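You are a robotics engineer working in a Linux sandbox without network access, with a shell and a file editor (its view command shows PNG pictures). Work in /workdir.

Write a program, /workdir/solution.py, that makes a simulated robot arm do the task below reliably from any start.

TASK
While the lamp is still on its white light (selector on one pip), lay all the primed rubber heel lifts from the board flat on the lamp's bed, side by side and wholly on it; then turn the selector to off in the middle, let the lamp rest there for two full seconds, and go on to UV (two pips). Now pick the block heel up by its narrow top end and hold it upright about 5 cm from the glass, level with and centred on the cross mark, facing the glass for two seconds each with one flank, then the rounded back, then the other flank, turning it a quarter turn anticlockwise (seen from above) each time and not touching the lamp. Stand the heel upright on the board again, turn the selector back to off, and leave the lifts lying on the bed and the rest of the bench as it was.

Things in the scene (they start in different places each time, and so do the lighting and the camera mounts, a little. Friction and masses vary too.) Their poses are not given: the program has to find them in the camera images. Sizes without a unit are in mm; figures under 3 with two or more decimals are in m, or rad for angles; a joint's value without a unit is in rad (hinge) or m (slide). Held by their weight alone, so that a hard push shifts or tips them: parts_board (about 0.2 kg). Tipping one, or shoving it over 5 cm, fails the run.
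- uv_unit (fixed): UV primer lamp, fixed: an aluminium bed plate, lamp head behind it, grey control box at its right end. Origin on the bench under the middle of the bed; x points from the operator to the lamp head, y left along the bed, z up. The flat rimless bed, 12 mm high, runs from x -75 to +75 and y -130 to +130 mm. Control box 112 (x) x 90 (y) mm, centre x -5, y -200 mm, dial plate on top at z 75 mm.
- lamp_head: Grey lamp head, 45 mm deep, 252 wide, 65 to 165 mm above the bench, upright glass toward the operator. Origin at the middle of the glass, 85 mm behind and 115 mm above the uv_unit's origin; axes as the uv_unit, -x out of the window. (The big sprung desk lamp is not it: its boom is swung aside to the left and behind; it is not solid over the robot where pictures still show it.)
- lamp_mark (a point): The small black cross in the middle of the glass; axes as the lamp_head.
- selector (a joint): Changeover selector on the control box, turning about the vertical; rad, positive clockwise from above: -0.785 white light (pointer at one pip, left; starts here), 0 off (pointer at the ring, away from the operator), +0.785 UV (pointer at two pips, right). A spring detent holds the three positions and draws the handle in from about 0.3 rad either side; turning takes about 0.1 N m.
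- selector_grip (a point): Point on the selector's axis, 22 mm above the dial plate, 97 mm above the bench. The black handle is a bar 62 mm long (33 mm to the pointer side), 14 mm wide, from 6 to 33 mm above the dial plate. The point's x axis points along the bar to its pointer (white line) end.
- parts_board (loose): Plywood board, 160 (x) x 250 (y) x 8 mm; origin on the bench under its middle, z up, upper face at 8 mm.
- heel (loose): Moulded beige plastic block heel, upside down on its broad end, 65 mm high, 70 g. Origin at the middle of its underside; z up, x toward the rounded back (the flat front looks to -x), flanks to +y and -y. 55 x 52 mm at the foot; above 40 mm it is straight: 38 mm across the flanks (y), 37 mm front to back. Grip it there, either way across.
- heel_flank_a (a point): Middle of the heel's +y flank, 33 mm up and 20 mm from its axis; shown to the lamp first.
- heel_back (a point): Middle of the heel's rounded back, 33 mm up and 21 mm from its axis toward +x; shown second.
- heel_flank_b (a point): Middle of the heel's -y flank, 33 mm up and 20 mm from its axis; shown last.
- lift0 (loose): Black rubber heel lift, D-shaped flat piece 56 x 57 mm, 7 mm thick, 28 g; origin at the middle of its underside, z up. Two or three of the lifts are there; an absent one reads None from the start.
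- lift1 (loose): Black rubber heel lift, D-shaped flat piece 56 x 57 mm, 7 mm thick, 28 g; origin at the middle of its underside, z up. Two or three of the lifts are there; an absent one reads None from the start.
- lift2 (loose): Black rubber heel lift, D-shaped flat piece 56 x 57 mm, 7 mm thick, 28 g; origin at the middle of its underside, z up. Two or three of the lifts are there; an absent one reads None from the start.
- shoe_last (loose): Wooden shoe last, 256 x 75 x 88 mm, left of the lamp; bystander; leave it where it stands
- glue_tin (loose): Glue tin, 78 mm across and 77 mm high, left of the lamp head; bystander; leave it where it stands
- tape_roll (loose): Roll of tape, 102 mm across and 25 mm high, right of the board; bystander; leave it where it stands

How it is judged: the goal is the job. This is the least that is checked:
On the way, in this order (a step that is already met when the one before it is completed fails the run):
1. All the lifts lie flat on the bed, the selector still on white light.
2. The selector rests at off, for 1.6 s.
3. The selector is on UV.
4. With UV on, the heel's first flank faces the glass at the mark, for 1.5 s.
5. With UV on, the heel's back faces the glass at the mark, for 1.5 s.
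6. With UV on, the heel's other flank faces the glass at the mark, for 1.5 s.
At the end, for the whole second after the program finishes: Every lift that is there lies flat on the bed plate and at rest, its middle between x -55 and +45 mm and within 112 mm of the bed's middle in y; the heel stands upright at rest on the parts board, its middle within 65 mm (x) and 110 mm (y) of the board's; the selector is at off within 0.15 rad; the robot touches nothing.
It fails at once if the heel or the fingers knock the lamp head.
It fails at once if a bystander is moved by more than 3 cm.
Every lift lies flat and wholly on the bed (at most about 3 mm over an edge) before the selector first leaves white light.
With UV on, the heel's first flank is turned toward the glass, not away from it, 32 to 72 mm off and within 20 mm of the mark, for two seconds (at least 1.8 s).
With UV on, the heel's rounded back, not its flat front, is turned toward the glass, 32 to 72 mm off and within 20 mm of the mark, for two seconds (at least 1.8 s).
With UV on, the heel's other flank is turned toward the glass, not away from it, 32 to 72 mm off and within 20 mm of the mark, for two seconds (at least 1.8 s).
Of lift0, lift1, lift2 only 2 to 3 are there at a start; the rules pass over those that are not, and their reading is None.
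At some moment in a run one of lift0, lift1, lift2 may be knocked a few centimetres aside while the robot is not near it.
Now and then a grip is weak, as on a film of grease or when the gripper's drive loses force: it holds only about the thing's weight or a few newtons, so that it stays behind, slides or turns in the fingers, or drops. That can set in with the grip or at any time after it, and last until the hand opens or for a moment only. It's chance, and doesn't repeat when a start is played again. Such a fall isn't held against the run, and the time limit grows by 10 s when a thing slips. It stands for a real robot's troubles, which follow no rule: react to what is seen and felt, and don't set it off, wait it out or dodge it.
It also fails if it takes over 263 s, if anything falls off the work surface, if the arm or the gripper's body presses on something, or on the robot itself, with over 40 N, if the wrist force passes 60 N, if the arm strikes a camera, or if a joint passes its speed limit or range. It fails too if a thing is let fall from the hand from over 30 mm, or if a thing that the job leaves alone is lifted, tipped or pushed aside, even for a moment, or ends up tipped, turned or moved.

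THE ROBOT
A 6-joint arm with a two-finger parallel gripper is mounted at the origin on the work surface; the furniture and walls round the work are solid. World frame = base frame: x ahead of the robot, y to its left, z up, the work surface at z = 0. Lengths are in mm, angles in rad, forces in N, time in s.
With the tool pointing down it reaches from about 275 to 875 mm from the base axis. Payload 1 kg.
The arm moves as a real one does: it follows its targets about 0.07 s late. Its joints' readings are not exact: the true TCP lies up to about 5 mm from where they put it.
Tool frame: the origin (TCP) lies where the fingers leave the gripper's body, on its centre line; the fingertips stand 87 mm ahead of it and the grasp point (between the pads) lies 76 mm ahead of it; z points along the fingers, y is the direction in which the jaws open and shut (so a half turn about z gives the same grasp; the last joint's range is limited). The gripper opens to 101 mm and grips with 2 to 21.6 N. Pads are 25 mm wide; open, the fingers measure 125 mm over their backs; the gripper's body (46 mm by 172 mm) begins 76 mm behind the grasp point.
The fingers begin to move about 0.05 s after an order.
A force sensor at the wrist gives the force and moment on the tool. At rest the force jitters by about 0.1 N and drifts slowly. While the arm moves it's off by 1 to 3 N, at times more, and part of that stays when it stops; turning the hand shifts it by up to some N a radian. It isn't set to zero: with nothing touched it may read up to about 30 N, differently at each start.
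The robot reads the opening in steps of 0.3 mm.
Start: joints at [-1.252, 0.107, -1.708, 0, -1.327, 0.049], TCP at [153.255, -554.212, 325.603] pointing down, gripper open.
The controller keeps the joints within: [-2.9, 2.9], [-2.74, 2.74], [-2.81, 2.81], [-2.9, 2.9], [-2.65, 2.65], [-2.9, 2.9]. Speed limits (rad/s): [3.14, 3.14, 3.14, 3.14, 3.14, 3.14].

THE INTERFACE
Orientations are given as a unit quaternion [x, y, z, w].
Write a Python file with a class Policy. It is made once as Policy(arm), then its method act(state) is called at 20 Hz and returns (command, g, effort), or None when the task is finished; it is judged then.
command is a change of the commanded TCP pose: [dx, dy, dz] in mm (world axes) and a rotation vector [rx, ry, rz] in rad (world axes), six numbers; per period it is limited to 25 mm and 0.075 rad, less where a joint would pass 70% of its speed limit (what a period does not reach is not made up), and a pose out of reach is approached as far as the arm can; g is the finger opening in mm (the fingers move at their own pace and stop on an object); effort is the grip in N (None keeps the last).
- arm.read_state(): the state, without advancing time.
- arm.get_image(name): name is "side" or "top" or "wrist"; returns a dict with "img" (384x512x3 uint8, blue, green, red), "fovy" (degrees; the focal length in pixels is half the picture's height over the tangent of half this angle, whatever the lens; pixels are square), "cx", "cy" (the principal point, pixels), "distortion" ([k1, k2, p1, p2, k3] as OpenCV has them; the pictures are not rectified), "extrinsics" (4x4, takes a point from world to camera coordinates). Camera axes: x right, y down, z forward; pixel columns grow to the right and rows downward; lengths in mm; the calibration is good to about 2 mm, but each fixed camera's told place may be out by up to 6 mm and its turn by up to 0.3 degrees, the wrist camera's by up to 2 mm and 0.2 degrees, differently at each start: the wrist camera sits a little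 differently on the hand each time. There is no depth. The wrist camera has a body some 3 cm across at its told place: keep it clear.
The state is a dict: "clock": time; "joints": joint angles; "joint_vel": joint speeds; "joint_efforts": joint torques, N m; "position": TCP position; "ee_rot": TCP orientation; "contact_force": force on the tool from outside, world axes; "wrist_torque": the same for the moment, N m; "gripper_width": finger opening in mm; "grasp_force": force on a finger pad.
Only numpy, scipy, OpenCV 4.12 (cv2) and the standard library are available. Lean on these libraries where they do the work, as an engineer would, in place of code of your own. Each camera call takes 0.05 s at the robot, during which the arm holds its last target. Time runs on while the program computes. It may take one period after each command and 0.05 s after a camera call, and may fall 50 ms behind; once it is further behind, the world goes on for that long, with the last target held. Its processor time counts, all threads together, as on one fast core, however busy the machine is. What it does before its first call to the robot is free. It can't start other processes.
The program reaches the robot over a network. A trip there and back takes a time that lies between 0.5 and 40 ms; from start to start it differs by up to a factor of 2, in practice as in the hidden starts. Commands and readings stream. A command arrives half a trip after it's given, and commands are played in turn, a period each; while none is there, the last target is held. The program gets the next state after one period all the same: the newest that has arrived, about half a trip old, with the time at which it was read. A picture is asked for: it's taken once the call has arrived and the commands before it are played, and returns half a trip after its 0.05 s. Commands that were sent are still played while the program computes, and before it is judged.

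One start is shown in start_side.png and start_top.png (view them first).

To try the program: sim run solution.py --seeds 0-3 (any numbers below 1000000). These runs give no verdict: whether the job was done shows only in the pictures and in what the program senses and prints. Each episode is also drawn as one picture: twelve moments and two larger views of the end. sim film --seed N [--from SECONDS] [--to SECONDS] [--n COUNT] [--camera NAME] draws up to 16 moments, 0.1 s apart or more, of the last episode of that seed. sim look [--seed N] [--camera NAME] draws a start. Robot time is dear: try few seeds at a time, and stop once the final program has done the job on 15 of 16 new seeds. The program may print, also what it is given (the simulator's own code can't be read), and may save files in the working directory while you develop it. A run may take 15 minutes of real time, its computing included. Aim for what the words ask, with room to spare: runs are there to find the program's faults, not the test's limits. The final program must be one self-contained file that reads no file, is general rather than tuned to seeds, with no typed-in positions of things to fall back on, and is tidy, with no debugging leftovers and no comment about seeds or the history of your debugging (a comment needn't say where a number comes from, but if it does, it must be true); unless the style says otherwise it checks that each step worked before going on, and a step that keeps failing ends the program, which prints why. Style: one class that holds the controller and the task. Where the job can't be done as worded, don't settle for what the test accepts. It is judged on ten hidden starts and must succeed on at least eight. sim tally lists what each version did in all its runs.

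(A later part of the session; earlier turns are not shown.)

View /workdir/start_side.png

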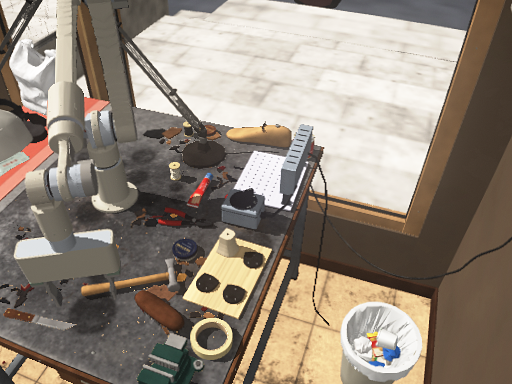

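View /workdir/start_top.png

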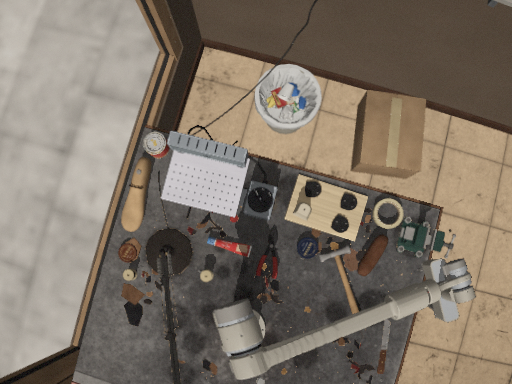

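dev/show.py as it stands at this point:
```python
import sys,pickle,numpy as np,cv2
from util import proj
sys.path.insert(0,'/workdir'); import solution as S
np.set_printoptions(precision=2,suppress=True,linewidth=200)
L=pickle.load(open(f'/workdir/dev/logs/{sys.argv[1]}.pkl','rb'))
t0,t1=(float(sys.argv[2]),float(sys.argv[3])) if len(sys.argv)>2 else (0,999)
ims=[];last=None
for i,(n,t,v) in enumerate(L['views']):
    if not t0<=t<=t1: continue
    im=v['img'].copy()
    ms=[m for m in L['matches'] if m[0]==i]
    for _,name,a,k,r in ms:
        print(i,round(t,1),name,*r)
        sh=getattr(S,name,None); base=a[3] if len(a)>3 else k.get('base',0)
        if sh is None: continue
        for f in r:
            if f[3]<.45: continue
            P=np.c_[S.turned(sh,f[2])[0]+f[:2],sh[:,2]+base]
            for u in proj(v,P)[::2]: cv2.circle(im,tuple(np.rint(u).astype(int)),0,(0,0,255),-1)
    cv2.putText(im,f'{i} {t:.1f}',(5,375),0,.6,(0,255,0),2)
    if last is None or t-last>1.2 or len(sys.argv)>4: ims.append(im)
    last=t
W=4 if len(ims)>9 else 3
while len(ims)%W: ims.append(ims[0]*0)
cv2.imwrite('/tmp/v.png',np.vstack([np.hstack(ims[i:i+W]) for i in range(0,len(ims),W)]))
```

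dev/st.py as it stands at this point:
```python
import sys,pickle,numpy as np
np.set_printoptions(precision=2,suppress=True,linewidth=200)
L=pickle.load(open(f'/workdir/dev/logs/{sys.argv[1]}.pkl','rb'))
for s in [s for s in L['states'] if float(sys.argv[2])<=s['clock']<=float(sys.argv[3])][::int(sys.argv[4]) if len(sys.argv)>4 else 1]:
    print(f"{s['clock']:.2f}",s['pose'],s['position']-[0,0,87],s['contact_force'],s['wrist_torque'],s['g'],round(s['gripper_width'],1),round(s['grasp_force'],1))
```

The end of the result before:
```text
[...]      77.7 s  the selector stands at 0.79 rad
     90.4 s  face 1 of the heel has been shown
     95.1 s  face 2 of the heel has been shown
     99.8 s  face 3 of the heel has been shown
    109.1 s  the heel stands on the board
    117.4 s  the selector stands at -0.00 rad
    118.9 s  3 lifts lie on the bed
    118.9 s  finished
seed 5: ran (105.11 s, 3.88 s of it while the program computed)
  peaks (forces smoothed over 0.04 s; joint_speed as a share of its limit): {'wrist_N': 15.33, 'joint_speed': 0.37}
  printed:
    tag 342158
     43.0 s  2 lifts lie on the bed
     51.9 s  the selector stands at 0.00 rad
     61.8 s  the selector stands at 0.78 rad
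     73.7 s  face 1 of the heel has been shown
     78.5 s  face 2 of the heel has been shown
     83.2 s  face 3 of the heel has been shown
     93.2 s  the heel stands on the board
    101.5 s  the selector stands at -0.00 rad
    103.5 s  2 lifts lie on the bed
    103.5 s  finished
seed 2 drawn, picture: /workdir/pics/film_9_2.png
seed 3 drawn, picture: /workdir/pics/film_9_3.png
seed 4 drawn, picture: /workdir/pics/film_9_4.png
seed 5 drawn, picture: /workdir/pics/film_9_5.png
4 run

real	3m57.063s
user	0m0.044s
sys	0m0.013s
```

```bash
cd /workdir/dev; python3 show.py 623750 79 145 | cut -c1-150; cp /tmp/v.png /tmp/v2.png;  python3 st.py 623750 82 87 2; python3 show.py 615279 5 95| cut -c1-150; python3 st.py 615279 78 83 2
```

View /tmp/v2.png

View /tmp/v.png

```text
16 80.0 HEEL [ 421.22 -358.54    0.56    0.82]
17 83.2 HEEL [ 421.45 -358.11    0.55    0.66]
18 84.2 HEEL [ 427.17 -354.5     0.76    0.27]
19 87.3 HEEL [ 419.14 -355.93    0.55    0.8 ]
20 91.0 HEEL [ 419.78 -355.26    0.55    0.68]
21 92.0 HEEL [ 419.39 -354.97    0.55    0.71]
22 97.4 HEEL [492.93 153.89  -1.83   0.65]
23 97.8 HEEL [493.   154.04  -1.81   0.65]
24 98.1 HEEL [493.04 154.07  -1.81   0.65]
25 98.4 HEEL [493.03 154.05  -1.81   0.65]
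26 98.7 HEEL [492.96 154.02  -1.82   0.65]
27 99.0 HEEL [492.97 154.01  -1.82   0.65]
28 99.4 HEEL [492.99 154.    -1.82   0.65]
29 102.1 HEEL [493.22 154.86  -0.28   0.78]
30 102.4 HEEL [493.17 154.89  -0.28   0.79]
31 102.7 HEEL [492.95 154.79  -0.28   0.77]
32 103.0 HEEL [492.99 154.77  -0.28   0.78]
33 103.3 HEEL [493.   154.76  -0.28   0.77]
34 103.7 HEEL [492.92 154.77  -0.28   0.77]
35 104.0 HEEL [492.98 154.76  -0.28   0.77]
36 106.7 HEEL [492.03 154.94   1.28   0.67]
37 107.0 HEEL [492.02 154.96   1.28   0.67]
38 107.3 HEEL [492.11 154.74   1.28   0.67]
39 107.7 HEEL [492.14 154.79   1.28   0.67]
40 108.0 HEEL [492.12 154.72   1.28   0.67]
41 108.3 HEEL [492.13 154.79   1.28   0.67]
42 108.6 HEEL [492.13 154.72   1.28   0.67]
43 119.0 HEEL [ 420.52 -357.07    0.55    0.81]
44 121.0 HANDLE [416.57 -31.45  -1.07   0.84]
45 127.9 HANDLE [416.54 -31.25  -0.29   0.83]
46 129.8 LIFT [473.32 227.61   2.87   0.89] [455.14 163.21   2.85   0.81] [418.86 119.79   2.81   0.78] [537.56 339.9    1.53   0.43]
47 132.3 LIFT [418.55 118.59   2.82   0.79]
48 142.7 LIFT [455.07 163.25   2.86   0.9 ] [437.3  100.86   2.84   0.88] [473.27 227.65   2.86   0.89] [542.28 339.37  -2.03   0.44]
82.02 [ 421.22 -358.54   72.93    0.56] [ 422.52 -358.51   83.63] [-0.59 -1.55 -6.38] [ 0.11  0.04 -0.01] 70.0 70.1 0.0
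82.12 [ 421.22 -358.54   64.94    0.56] [ 421.91 -358.06   74.47] [-0.36 -1.22 -6.54] [ 0.12  0.04 -0.01] 70.0 70.1 0.0
82.22 [ 421.22 -358.54   57.75    0.56] [ 422.11 -358.24   66.65] [-0.1  -1.26 -5.82] [ 0.1   0.04 -0.  ] 70.0 70.1 0.0
82.32 [ 421.22 -358.54   53.29    0.56] [ 421.99 -358.11   58.96] [ 0.02 -1.86 -6.12] [ 0.11  0.03 -0.01] 70.0 70.1 0.0
82.42 [ 421.22 -358.54   51.96    0.56] [ 421.6  -357.85   53.22] [-0.4  -1.28 -6.98] [ 0.11  0.04 -0.01] 70.0 70.1 0.0
82.52 [ 421.22 -358.54   51.89    0.56] [ 421.72 -358.02   51.53] [-0.6  -1.23 -6.71] [ 0.12  0.04 -0.01] 70.0 70.1 0.0
82.62 [ 421.22 -358.54   51.89    0.56] [ 422.16 -358.37   52.04] [-0.18 -1.09 -6.35] [ 0.11  0.04 -0.01] 0 70.1 0.0
82.72 [ 421.22 -358.54   51.89    0.56] [ 421.85 -358.15   51.6 ] [-0.62 -1.21 -6.38] [ 0.12  0.04 -0.01] 0 63.2 0.0
82.82 [ 421.22 -358.54   51.89    0.56] [ 422.08 -358.35   51.89] [-0.37 -0.79 -6.33] [ 0.11  0.03 -0.01] 0 49.8 0.0
82.92 [ 421.22 -358.54   51.89    0.56] [ 422.18 -358.53   51.93] [-0.4  -0.83 -6.45] [ 0.06 -0.01 -0.02] 0 37.9 20.0
83.02 [ 421.22 -358.54   51.89    0.56] [ 422.16 -358.48   51.93] [-0.22 -1.02 -6.22] [ 0.09  0.02 -0.02] 0 37.9 20.0
83.12 [ 421.22 -358.54   51.89    0.56] [ 422.16 -358.48   51.92] [-0.38 -1.09 -6.48] [ 0.06  0.01 -0.  ] 0 37.9 20.0
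83.28 [ 421.22 -358.54   51.89    0.56] [ 422.15 -358.47   51.92] [-0.21 -1.06 -6.39] [ 0.07  0.01 -0.01] 0 37.9 20.0
83.38 [ 421.22 -358.54   52.51    0.56] [ 422.16 -358.48   51.92] [-0.39 -1.   -6.46] [ 0.06  0.02 -0.  ] 0 37.9 20.0
83.48 [ 421.22 -358.54   55.      0.56] [ 421.98 -358.33   51.95] [-0.04 -1.08 -6.88] [ 0.08  0.02 -0.02] 0 37.9 20.0
83.58 [ 421.22 -358.54   59.36    0.56] [ 421.07 -357.59   52.88] [-0.54 -0.69 -7.2 ] [ 0.11  0.05 -0.01] 0 37.9 20.0
83.68 [ 421.22 -358.54   63.73    0.56] [ 421.1  -357.61   57.41] [-0.8  -0.41 -5.81] [ 0.17  0.09 -0.01] 0 37.6 5.4
83.78 [ 421.22 -358.54   66.25    0.56] [ 421.65 -358.02   62.74] [-0.66 -0.01 -5.98] [ 0.18  0.08 -0.02] 0 36.9 5.0
83.88 [ 421.22 -358.54   66.88    0.56] [ 422.05 -358.25   66.3 ] [-0.36 -0.7  -6.29] [ 0.18  0.08 -0.01] 0 36.6 5.0
83.98 [ 421.22 -358.54   66.89    0.56] [ 422.   -358.25   67.13] [-0.15 -0.96 -6.05] [ 0.17  0.08 -0.01] 0 36.6 5.0
84.08 [ 421.22 -358.54   66.89    0.56] [ 421.93 -358.17   67.09] [-0.45 -0.65 -6.15] [ 0.19  0.08 -0.02] 0 36.6 5.0
84.18 [ 421.22 -358.54   66.89    0.56] [ 421.93 -358.16   67.08] [-0.27 -0.68 -6.04] [ 0.19  0.08 -0.02] 0 36.6 5.0
84.36 [ 421.22 -358.54   66.89    0.56] [ 421.93 -358.17   67.09] [-0.46 -0.71 -6.04] [ 0.19  0.08 -0.01] 70.0 36.6 5.0
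84.46 [ 421.22 -358.54   66.89    0.56] [ 422.01 -358.28   67.03] [-0.11 -1.14 -6.85] [ 0.13  0.05 -0.01] 70.0 38.2 0.1
84.56 [ 421.22 -358.54   66.89    0.56] [ 422.02 -358.36   67.02] [-0.34 -1.08 -6.44] [0.12 0.06 0.  ] 70.0 49.8 0.0
84.66 [ 421.22 -358.54   66.89    0.56] [ 422.15 -358.47   67.12] [-0.09 -1.25 -6.35] [ 0.11  0.03 -0.02] 70.0 63.9 0.0
84.76 [ 421.22 -358.54   66.89    0.56] [ 422.12 -358.4    67.01] [-0.29 -0.99 -6.63] [ 0.11  0.04 -0.01] 70.0 69.2 0.0
84.86 [ 421.22 -358.54   70.36    0.56] [ 422.11 -358.45   67.  ] [-0.23 -1.04 -6.77] [ 0.11  0.05 -0.02] 70.0 69.8 0.0
84.96 [ 421.22 -358.54   81.18    0.56] [ 421.56 -358.01   67.74] [-0.32 -1.37 -7.83] [ 0.1   0.02 -0.01] 70.0 70.1 0.0
85.06 [ 421.22 -358.54   92.57    0.56] [ 420.63 -357.27   75.54] [-0.78 -0.08 -7.25] [ 0.13  0.06 -0.01] 70.0 70.1 0.0
85.16 [ 421.22 -358.54   96.75    0.56] [ 422.56 -358.83   91.07] [-0.79 -0.6  -6.14] [ 0.11  0.03 -0.02] 70.0 70.1 0.0
85.26 [ 421.22 -358.54   96.89    0.56] [ 423.81 -359.8    99.62] [ 0.26 -1.15 -5.06] [ 0.1   0.01 -0.02] 70.0 70.1 0.0
85.36 [ 421.22 -358.54   97.76    0.56] [ 422.23 -358.55   97.72] [-0.63 -0.5  -6.97] [ 0.12  0.06 -0.  ] 100.0 70.1 0.0
85.46 [ 421.03 -358.53  105.03    0.55] [ 422.06 -358.43   97.73] [-0.2  -1.3  -6.67] [ 0.11  0.03 -0.02] 100.0 76.7 0.0
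85.56 [ 418.85 -358.35  118.85    0.53] [ 420.49 -357.28  100.52] [-0.63 -1.29 -6.78] [ 0.13  0.05 -0.  ] 100.0 90.1 0.0
85.66 [ 412.58 -357.85  128.13    0.46] [ 419.04 -356.97  112.76] [-0.33  0.27 -8.09] [0.14 0.03 0.01] 100.0 98.6 0.0
85.76 [ 403.37 -357.1   130.      0.36] [ 416.76 -358.66  128.95] [-0.87 -0.6  -5.27] [ 0.11 -0.    0.  ] 100.0 99.8 0.0
85.86 [ 393.5  -356.3   130.      0.25] [ 408.62 -358.42  133.78] [-0.82 -1.23 -5.49] [ 0.1  0.  -0. ] 100.0 99.8 0.0
85.96 [ 383.62 -355.51  130.      0.14] [ 397.54 -356.71  132.22] [ 0.44 -1.72 -7.37] [ 0.13  0.03 -0.  ] 100.0 99.8 0.0
86.06 [ 373.75 -354.71  130.      0.03] [ 387.62 -355.98  132.29] [ 0.2  -0.84 -6.34] [ 0.13  0.01 -0.  ] 100.0 99.8 0.0
86.16 [ 363.88 -353.91  130.     -0.08] [ 377.82 -355.29  132.57] [-0.25  0.98 -7.94] [ 0.13 -0.01  0.  ] 100.0 99.8 0.0
86.26 [ 354.65 -353.17  130.     -0.18] [ 367.86 -354.43  132.52] [-0.02 -0.7  -5.58] [ 0.12 -0.01  0.  ] 100.0 99.8 0.0
86.36 [ 348.36 -352.66  130.     -0.25] [ 358.32 -353.68  132.7 ] [ 1.01 -0.49 -5.76] [ 0.12 -0.01  0.02] 100.0 99.8 0.0
86.46 [ 346.15 -352.48  130.     -0.28] [ 350.97 -353.06  132.76] [ 0.2  -1.84 -5.49] [0.12 0.   0.  ] 100.0 99.8 0.0
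86.56 [ 345.96 -352.46  130.     -0.28] [ 347.78 -352.84  132.78] [ 0.01 -1.15 -5.78] [ 0.12 -0.02 -0.01] 100.0 99.8 0.0
86.66 [ 345.96 -352.46  130.     -0.28] [ 347.35 -352.8   132.26] [ 0.09 -1.62 -6.48] [ 0.11 -0.04  0.01] 100.0 99.8 0.0
86.76 [ 345.96 -352.46  130.     -0.28] [ 347.14 -352.57  131.73] [-0.07 -1.36 -6.5 ] [ 0.12 -0.03  0.  ] 100.0 99.8 0.0
86.86 [ 345.96 -352.46  130.     -0.28] [ 347.   -352.44  131.1 ] [ 0.15 -1.09 -6.43] [ 0.12 -0.03  0.01] 100.0 99.8 0.0
86.96 [ 345.96 -352.46  130.     -0.28] [ 346.79 -352.29  130.45] [ 0.17 -0.99 -6.79] [ 0.11 -0.04  0.  ] 100.0 99.8 0.0
1 5.7 UNIT_CLOSE [468.75 143.74  -0.26   0.78]
2 8.3 BOARD [ 384.13 -301.44   -0.28    0.85]
3 9.1 HEEL [ 443.19 -244.54   -0.67    0.76]
3 9.1 LIFT [ 328.99 -353.3    -2.17    0.87] [ 408.41 -380.21   -2.18    0.87] [ 289.03 -212.35    0.96    0.44] [ 276.72 -301.66    2.8     0.41]
4 10.9 LIFT [ 329.78 -353.25   -2.19    0.87]
5 24.6 LIFT [455.39 182.59   2.9    0.89] [541.68 330.63  -1.93   0.42] [472.7  -21.91  -0.56   0.41] [398.79 315.67  -1.38   0.39]
6 27.1 HEEL [ 443.23 -244.52   -0.67    0.76]
6 27.1 LIFT [ 408.44 -380.2    -2.18    0.87] [ 288.95 -212.67    0.94    0.46] [ 276.73 -301.96    2.82    0.41] [ 324.07 -357.88   -0.26    0.39]
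7 29.7 LIFT [ 409.31 -380.93   -2.2     0.87]
8 43.2 LIFT [437.75 116.89   2.84   0.88] [438.68 232.89   2.89   0.85] [541.84 330.63  -1.93   0.43] [472.68 -21.78  -0.56   0.42]
9 45.7 LIFT [440.41 232.69   2.9    0.83]
10 56.2 LIFT [453.89 182.65   2.86   0.87] [437.75 116.83   2.84   0.88] [472.7  -21.74  -0.56   0.41] [541.92 331.66  -1.97   0.43]
11 57.8 HANDLE [409.59 -46.83   0.52   0.83]
12 64.6 HANDLE [409.41 -47.04  -0.26   0.83]
13 67.7 HANDLE [409.47 -47.02  -0.26   0.82]
14 74.5 HANDLE [409.46 -47.04  -1.05   0.84]
15 76.4 HEEL [ 444.51 -244.4    -0.67    0.83]
16 79.2 HEEL [ 445.77 -244.45   -0.67    0.7 ]
17 80.3 HEEL [ 452.26 -245.76   -0.63    0.33]
18 83.0 HEEL [ 444.34 -243.53   -0.66    0.83]
19 86.2 HEEL [ 445.97 -243.37   -0.67    0.7 ]
20 87.3 HEEL [ 445.9  -243.14   -0.67    0.71]
21 92.2 HEEL [483.17 139.07  -1.85   0.74]
22 92.6 HEEL [483.26 139.1   -1.85   0.74]
23 92.9 HEEL [483.25 139.1   -1.85   0.74]
24 93.2 HEEL [483.25 139.09  -1.85   0.74]
25 93.5 HEEL [483.26 139.1   -1.85   0.74]
26 93.8 HEEL [483.25 139.09  -1.85   0.74]
27 94.2 HEEL [483.25 139.12  -1.85   0.74]
78.02 [ 444.51 -244.4    76.73   -0.67] [ 445.66 -245.03   88.33] [1.51 0.44 0.47] [ 0.02 -0.02  0.01] 70.0 70.1 0.0
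78.12 [ 444.51 -244.4    68.75   -0.67] [ 444.71 -244.59   79.  ] [ 1.45  0.14 -0.49] [ 0.02 -0.01  0.02] 70.0 70.1 0.0
78.22 [ 444.51 -244.4    60.94   -0.67] [ 444.73 -244.59   70.81] [ 1.38 -0.45  0.31] [ 0.02 -0.03  0.01] 70.0 70.1 0.0
78.32 [ 444.51 -244.4    54.87   -0.67] [ 444.81 -244.64   62.95] [ 2.53 -0.21  0.4 ] [ 0.01 -0.04  0.  ] 70.0 70.1 0.0
78.42 [ 444.51 -244.4    52.15   -0.67] [ 444.46 -244.48   55.94] [ 1.01  0.38 -0.64] [ 0.02 -0.02  0.  ] 70.0 70.1 0.0
78.52 [ 444.51 -244.4    51.7    -0.67] [ 444.28 -244.39   52.22] [ 1.72  0.27 -0.91] [ 0.02 -0.03  0.01] 70.0 70.1 0.0
78.62 [ 444.51 -244.4    51.7    -0.67] [ 444.8  -244.64   52.05] [1.75 0.37 0.14] [ 0.01 -0.04  0.01] 0 70.1 0.0
78.72 [ 444.51 -244.4    51.7    -0.67] [ 444.91 -244.69   52.13] [2.04 0.18 0.28] [ 0.01 -0.04  0.02] 0 68.2 0.0
78.82 [ 444.51 -244.4    51.7    -0.67] [ 444.7  -244.58   51.94] [ 1.94  0.1  -0.01] [ 0.02 -0.02  0.01] 0 56.7 0.0
78.92 [ 444.51 -244.4    51.7    -0.67] [ 444.94 -244.72   52.22] [ 1.91 -0.07 -0.01] [ 0.01 -0.02 -0.  ] 0 42.9 0.0
79.02 [ 444.51 -244.4    51.7    -0.67] [ 444.74 -244.73   52.09] [ 1.69 -0.05  0.37] [-0.03  0.02 -0.  ] 0 37.9 20.0
79.12 [ 444.51 -244.4    51.7    -0.67] [ 444.75 -244.73   52.08] [1.6  0.04 0.24] [-0.01  0.01  0.02] 0 37.9 20.0
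79.22 [ 444.51 -244.4    51.7    -0.67] [ 444.74 -244.73   52.1 ] [ 1.7  -0.04  0.19] [-0.04  0.03  0.01] 0 37.9 20.0
79.39 [ 444.51 -244.4    51.85   -0.67] [ 444.74 -244.73   52.09] [1.79 0.17 0.32] [-0.05  0.03  0.01] 0 37.9 20.0
79.49 [ 444.51 -244.4    53.25   -0.67] [ 444.72 -244.73   52.09] [ 1.74 -0.17  0.05] [-0.06  0.02  0.01] 0 37.9 20.0
79.59 [ 444.51 -244.4    56.84   -0.67] [ 444.5  -244.36   52.53] [ 2.18  0.44 -0.71] [-0.01 -0.04  0.02] 0 37.9 20.0
79.69 [ 444.51 -244.4    61.51   -0.67] [ 443.82 -244.03   55.06] [ 1.77  0.12 -0.27] [ 0.   -0.05  0.02] 0 37.6 20.0
79.79 [ 444.51 -244.4    65.11   -0.67] [ 443.86 -244.02   59.92] [ 2.3   0.4  -0.65] [ 0.04 -0.    0.01] 0 36.9 20.0
79.89 [ 444.51 -244.4    66.53   -0.67] [ 444.57 -244.43   64.82] [ 2.12 -0.14 -0.24] [-0.01  0.01  0.01] 0 36.6 20.0
79.99 [ 444.51 -244.4    66.7    -0.67] [ 444.87 -244.58   67.09] [ 2.17  0.06 -0.44] [0.01 0.   0.02] 0 36.3 20.0
80.09 [ 444.51 -244.4    66.7    -0.67] [ 444.59 -244.44   67.2 ] [1.59 0.43 0.05] [0.05 0.02 0.01] 0 36.3 20.0
80.19 [ 444.51 -244.4    66.7    -0.67] [ 444.64 -244.47   67.24] [ 1.71  0.41 -0.32] [0.05 0.03 0.01] 0 36.3 20.0
80.29 [ 444.51 -244.4    66.7    -0.67] [ 444.62 -244.45   67.22] [ 1.69  0.39 -0.25] [0.06 0.01 0.01] 0 36.3 20.0
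80.46 [ 444.51 -244.4    66.7    -0.67] [ 444.67 -244.49   67.27] [ 1.72  0.5  -0.27] [0.06 0.04 0.03] 70.0 36.3 20.0
80.56 [ 444.51 -244.4    66.7    -0.67] [ 445.14 -244.79   67.56] [2.01 0.57 0.01] [ 0.02 -0.03  0.02] 70.0 42.9 0.0
80.66 [ 444.51 -244.4    66.7    -0.67] [ 445.32 -244.85   67.74] [1.99 0.16 0.03] [ 0.02 -0.02  0.02] 70.0 56.3 0.0
80.76 [ 444.51 -244.4    66.7    -0.67] [ 445.17 -244.79   67.6 ] [ 1.86  0.31 -0.33] [ 0.02 -0.01  0.01] 70.0 67.6 0.0
80.86 [ 444.51 -244.4    67.56   -0.67] [ 445.27 -244.87   67.68] [ 1.88  0.2  -0.3 ] [ 0.01 -0.02  0.02] 70.0 69.8 0.0
80.96 [ 444.51 -244.4    74.64   -0.67] [ 445.08 -244.74   67.56] [ 1.94  0.46 -0.04] [ 0.01 -0.04  0.01] 70.0 70.1 0.0
81.06 [ 444.51 -244.4    87.48   -0.67] [ 443.6  -244.05   70.97] [ 1.27 -0.26  0.16] [ 0.03 -0.    0.  ] 70.0 70.1 0.0
81.16 [ 444.51 -244.4    95.41   -0.67] [ 444.21 -244.34   83.67] [ 1.06  0.42 -0.48] [0.03 0.   0.01] 70.0 70.1 0.0
81.26 [ 444.51 -244.4    96.7    -0.67] [ 446.8  -245.56   97.06] [ 2.42 -0.63  1.62] [ 0.   -0.05  0.02] 70.0 70.1 0.0
81.36 [ 444.51 -244.4    96.7    -0.67] [ 446.03 -245.18   99.13] [2.13 0.6  0.37] [ 0.02 -0.03  0.01] 100.0 70.1 0.0
81.46 [ 444.51 -244.4   100.17   -0.67] [ 444.83 -244.64   97.58] [ 1.59  0.35 -0.2 ] [ 0.02 -0.01  0.01] 100.0 71.7 0.0
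81.56 [ 442.7  -244.28  111.62   -0.66] [ 444.64 -244.55   98.88] [ 2.54 -0.18 -0.48] [-0.01 -0.08  0.01] 100.0 83.3 0.0
81.66 [ 434.2  -243.74  124.45   -0.61] [ 441.73 -243.17  105.53] [ 2.59  0.21 -1.47] [ 0.03 -0.03  0.  ] 100.0 96.4 0.0
81.76 [ 417.47 -242.66  129.65   -0.52] [ 438.2  -244.08  122.63] [ 3.93  0.07 -0.68] [ 0.02 -0.08  0.01] 100.0 99.5 0.0
81.86 [ 397.32 -241.37  130.     -0.41] [ 425.6  -244.17  133.69] [ 2.49  0.09 -1.15] [-0.   -0.09 -0.  ] 100.0 99.8 0.0
81.96 [ 380.21 -240.27  130.     -0.32] [ 404.18 -242.13  133.2 ] [ 0.79 -0.12 -0.32] [ 0.03 -0.01  0.02] 100.0 99.8 0.0
82.06 [ 371.19 -239.69  130.     -0.27] [ 385.11 -240.68  132.8 ] [1.87 0.98 0.02] [0.03 0.03 0.03] 100.0 99.8 0.0
82.16 [ 369.16 -239.56  130.     -0.26] [ 373.66 -239.99  133.14] [ 1.22 -0.37  1.5 ] [0.02 0.03 0.02] 100.0 99.8 0.0
82.26 [ 369.16 -239.56  130.     -0.26] [ 370.27 -239.86  133.02] [ 1.73 -0.04  0.25] [0.02 0.   0.01] 100.0 99.8 0.0
82.36 [ 369.16 -239.56  130.     -0.26] [ 370.18 -239.92  132.59] [2.01 0.54 0.32] [ 0.02 -0.01  0.01] 100.0 99.8 0.0
82.46 [ 369.16 -239.56  130.     -0.26] [ 370.14 -239.9   131.96] [2.08 0.23 0.27] [ 0.02 -0.04  0.01] 100.0 99.8 0.0
82.56 [ 369.16 -239.56  130.     -0.26] [ 369.8  -239.77  131.17] [ 1.81  0.14 -0.1 ] [ 0.02 -0.02  0.02] 100.0 99.8 0.0
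82.66 [ 369.16 -239.56  130.     -0.26] [ 369.48 -239.74  130.38] [ 1.72 -0.42  0.31] [ 0.02 -0.03  0.01] 100.0 99.8 0.0
82.76 [ 369.16 -239.56  130.     -0.26] [ 368.8  -239.51  129.14] [1.68 0.05 0.02] [ 0.02 -0.03  0.  ] 100.0 99.8 0.0
82.86 [ 369.16 -239.56  130.     -0.26] [ 368.54 -239.41  128.67] [2.03 0.04 0.12] [ 0.03 -0.03  0.  ] 100.0 99.8 0.0
82.96 [ 369.16 -239.56  130.     -0.26] [ 368.72 -239.54  128.88] [2.02 0.05 0.34] [ 0.01 -0.03  0.01] 70.0 99.8 0.0
```

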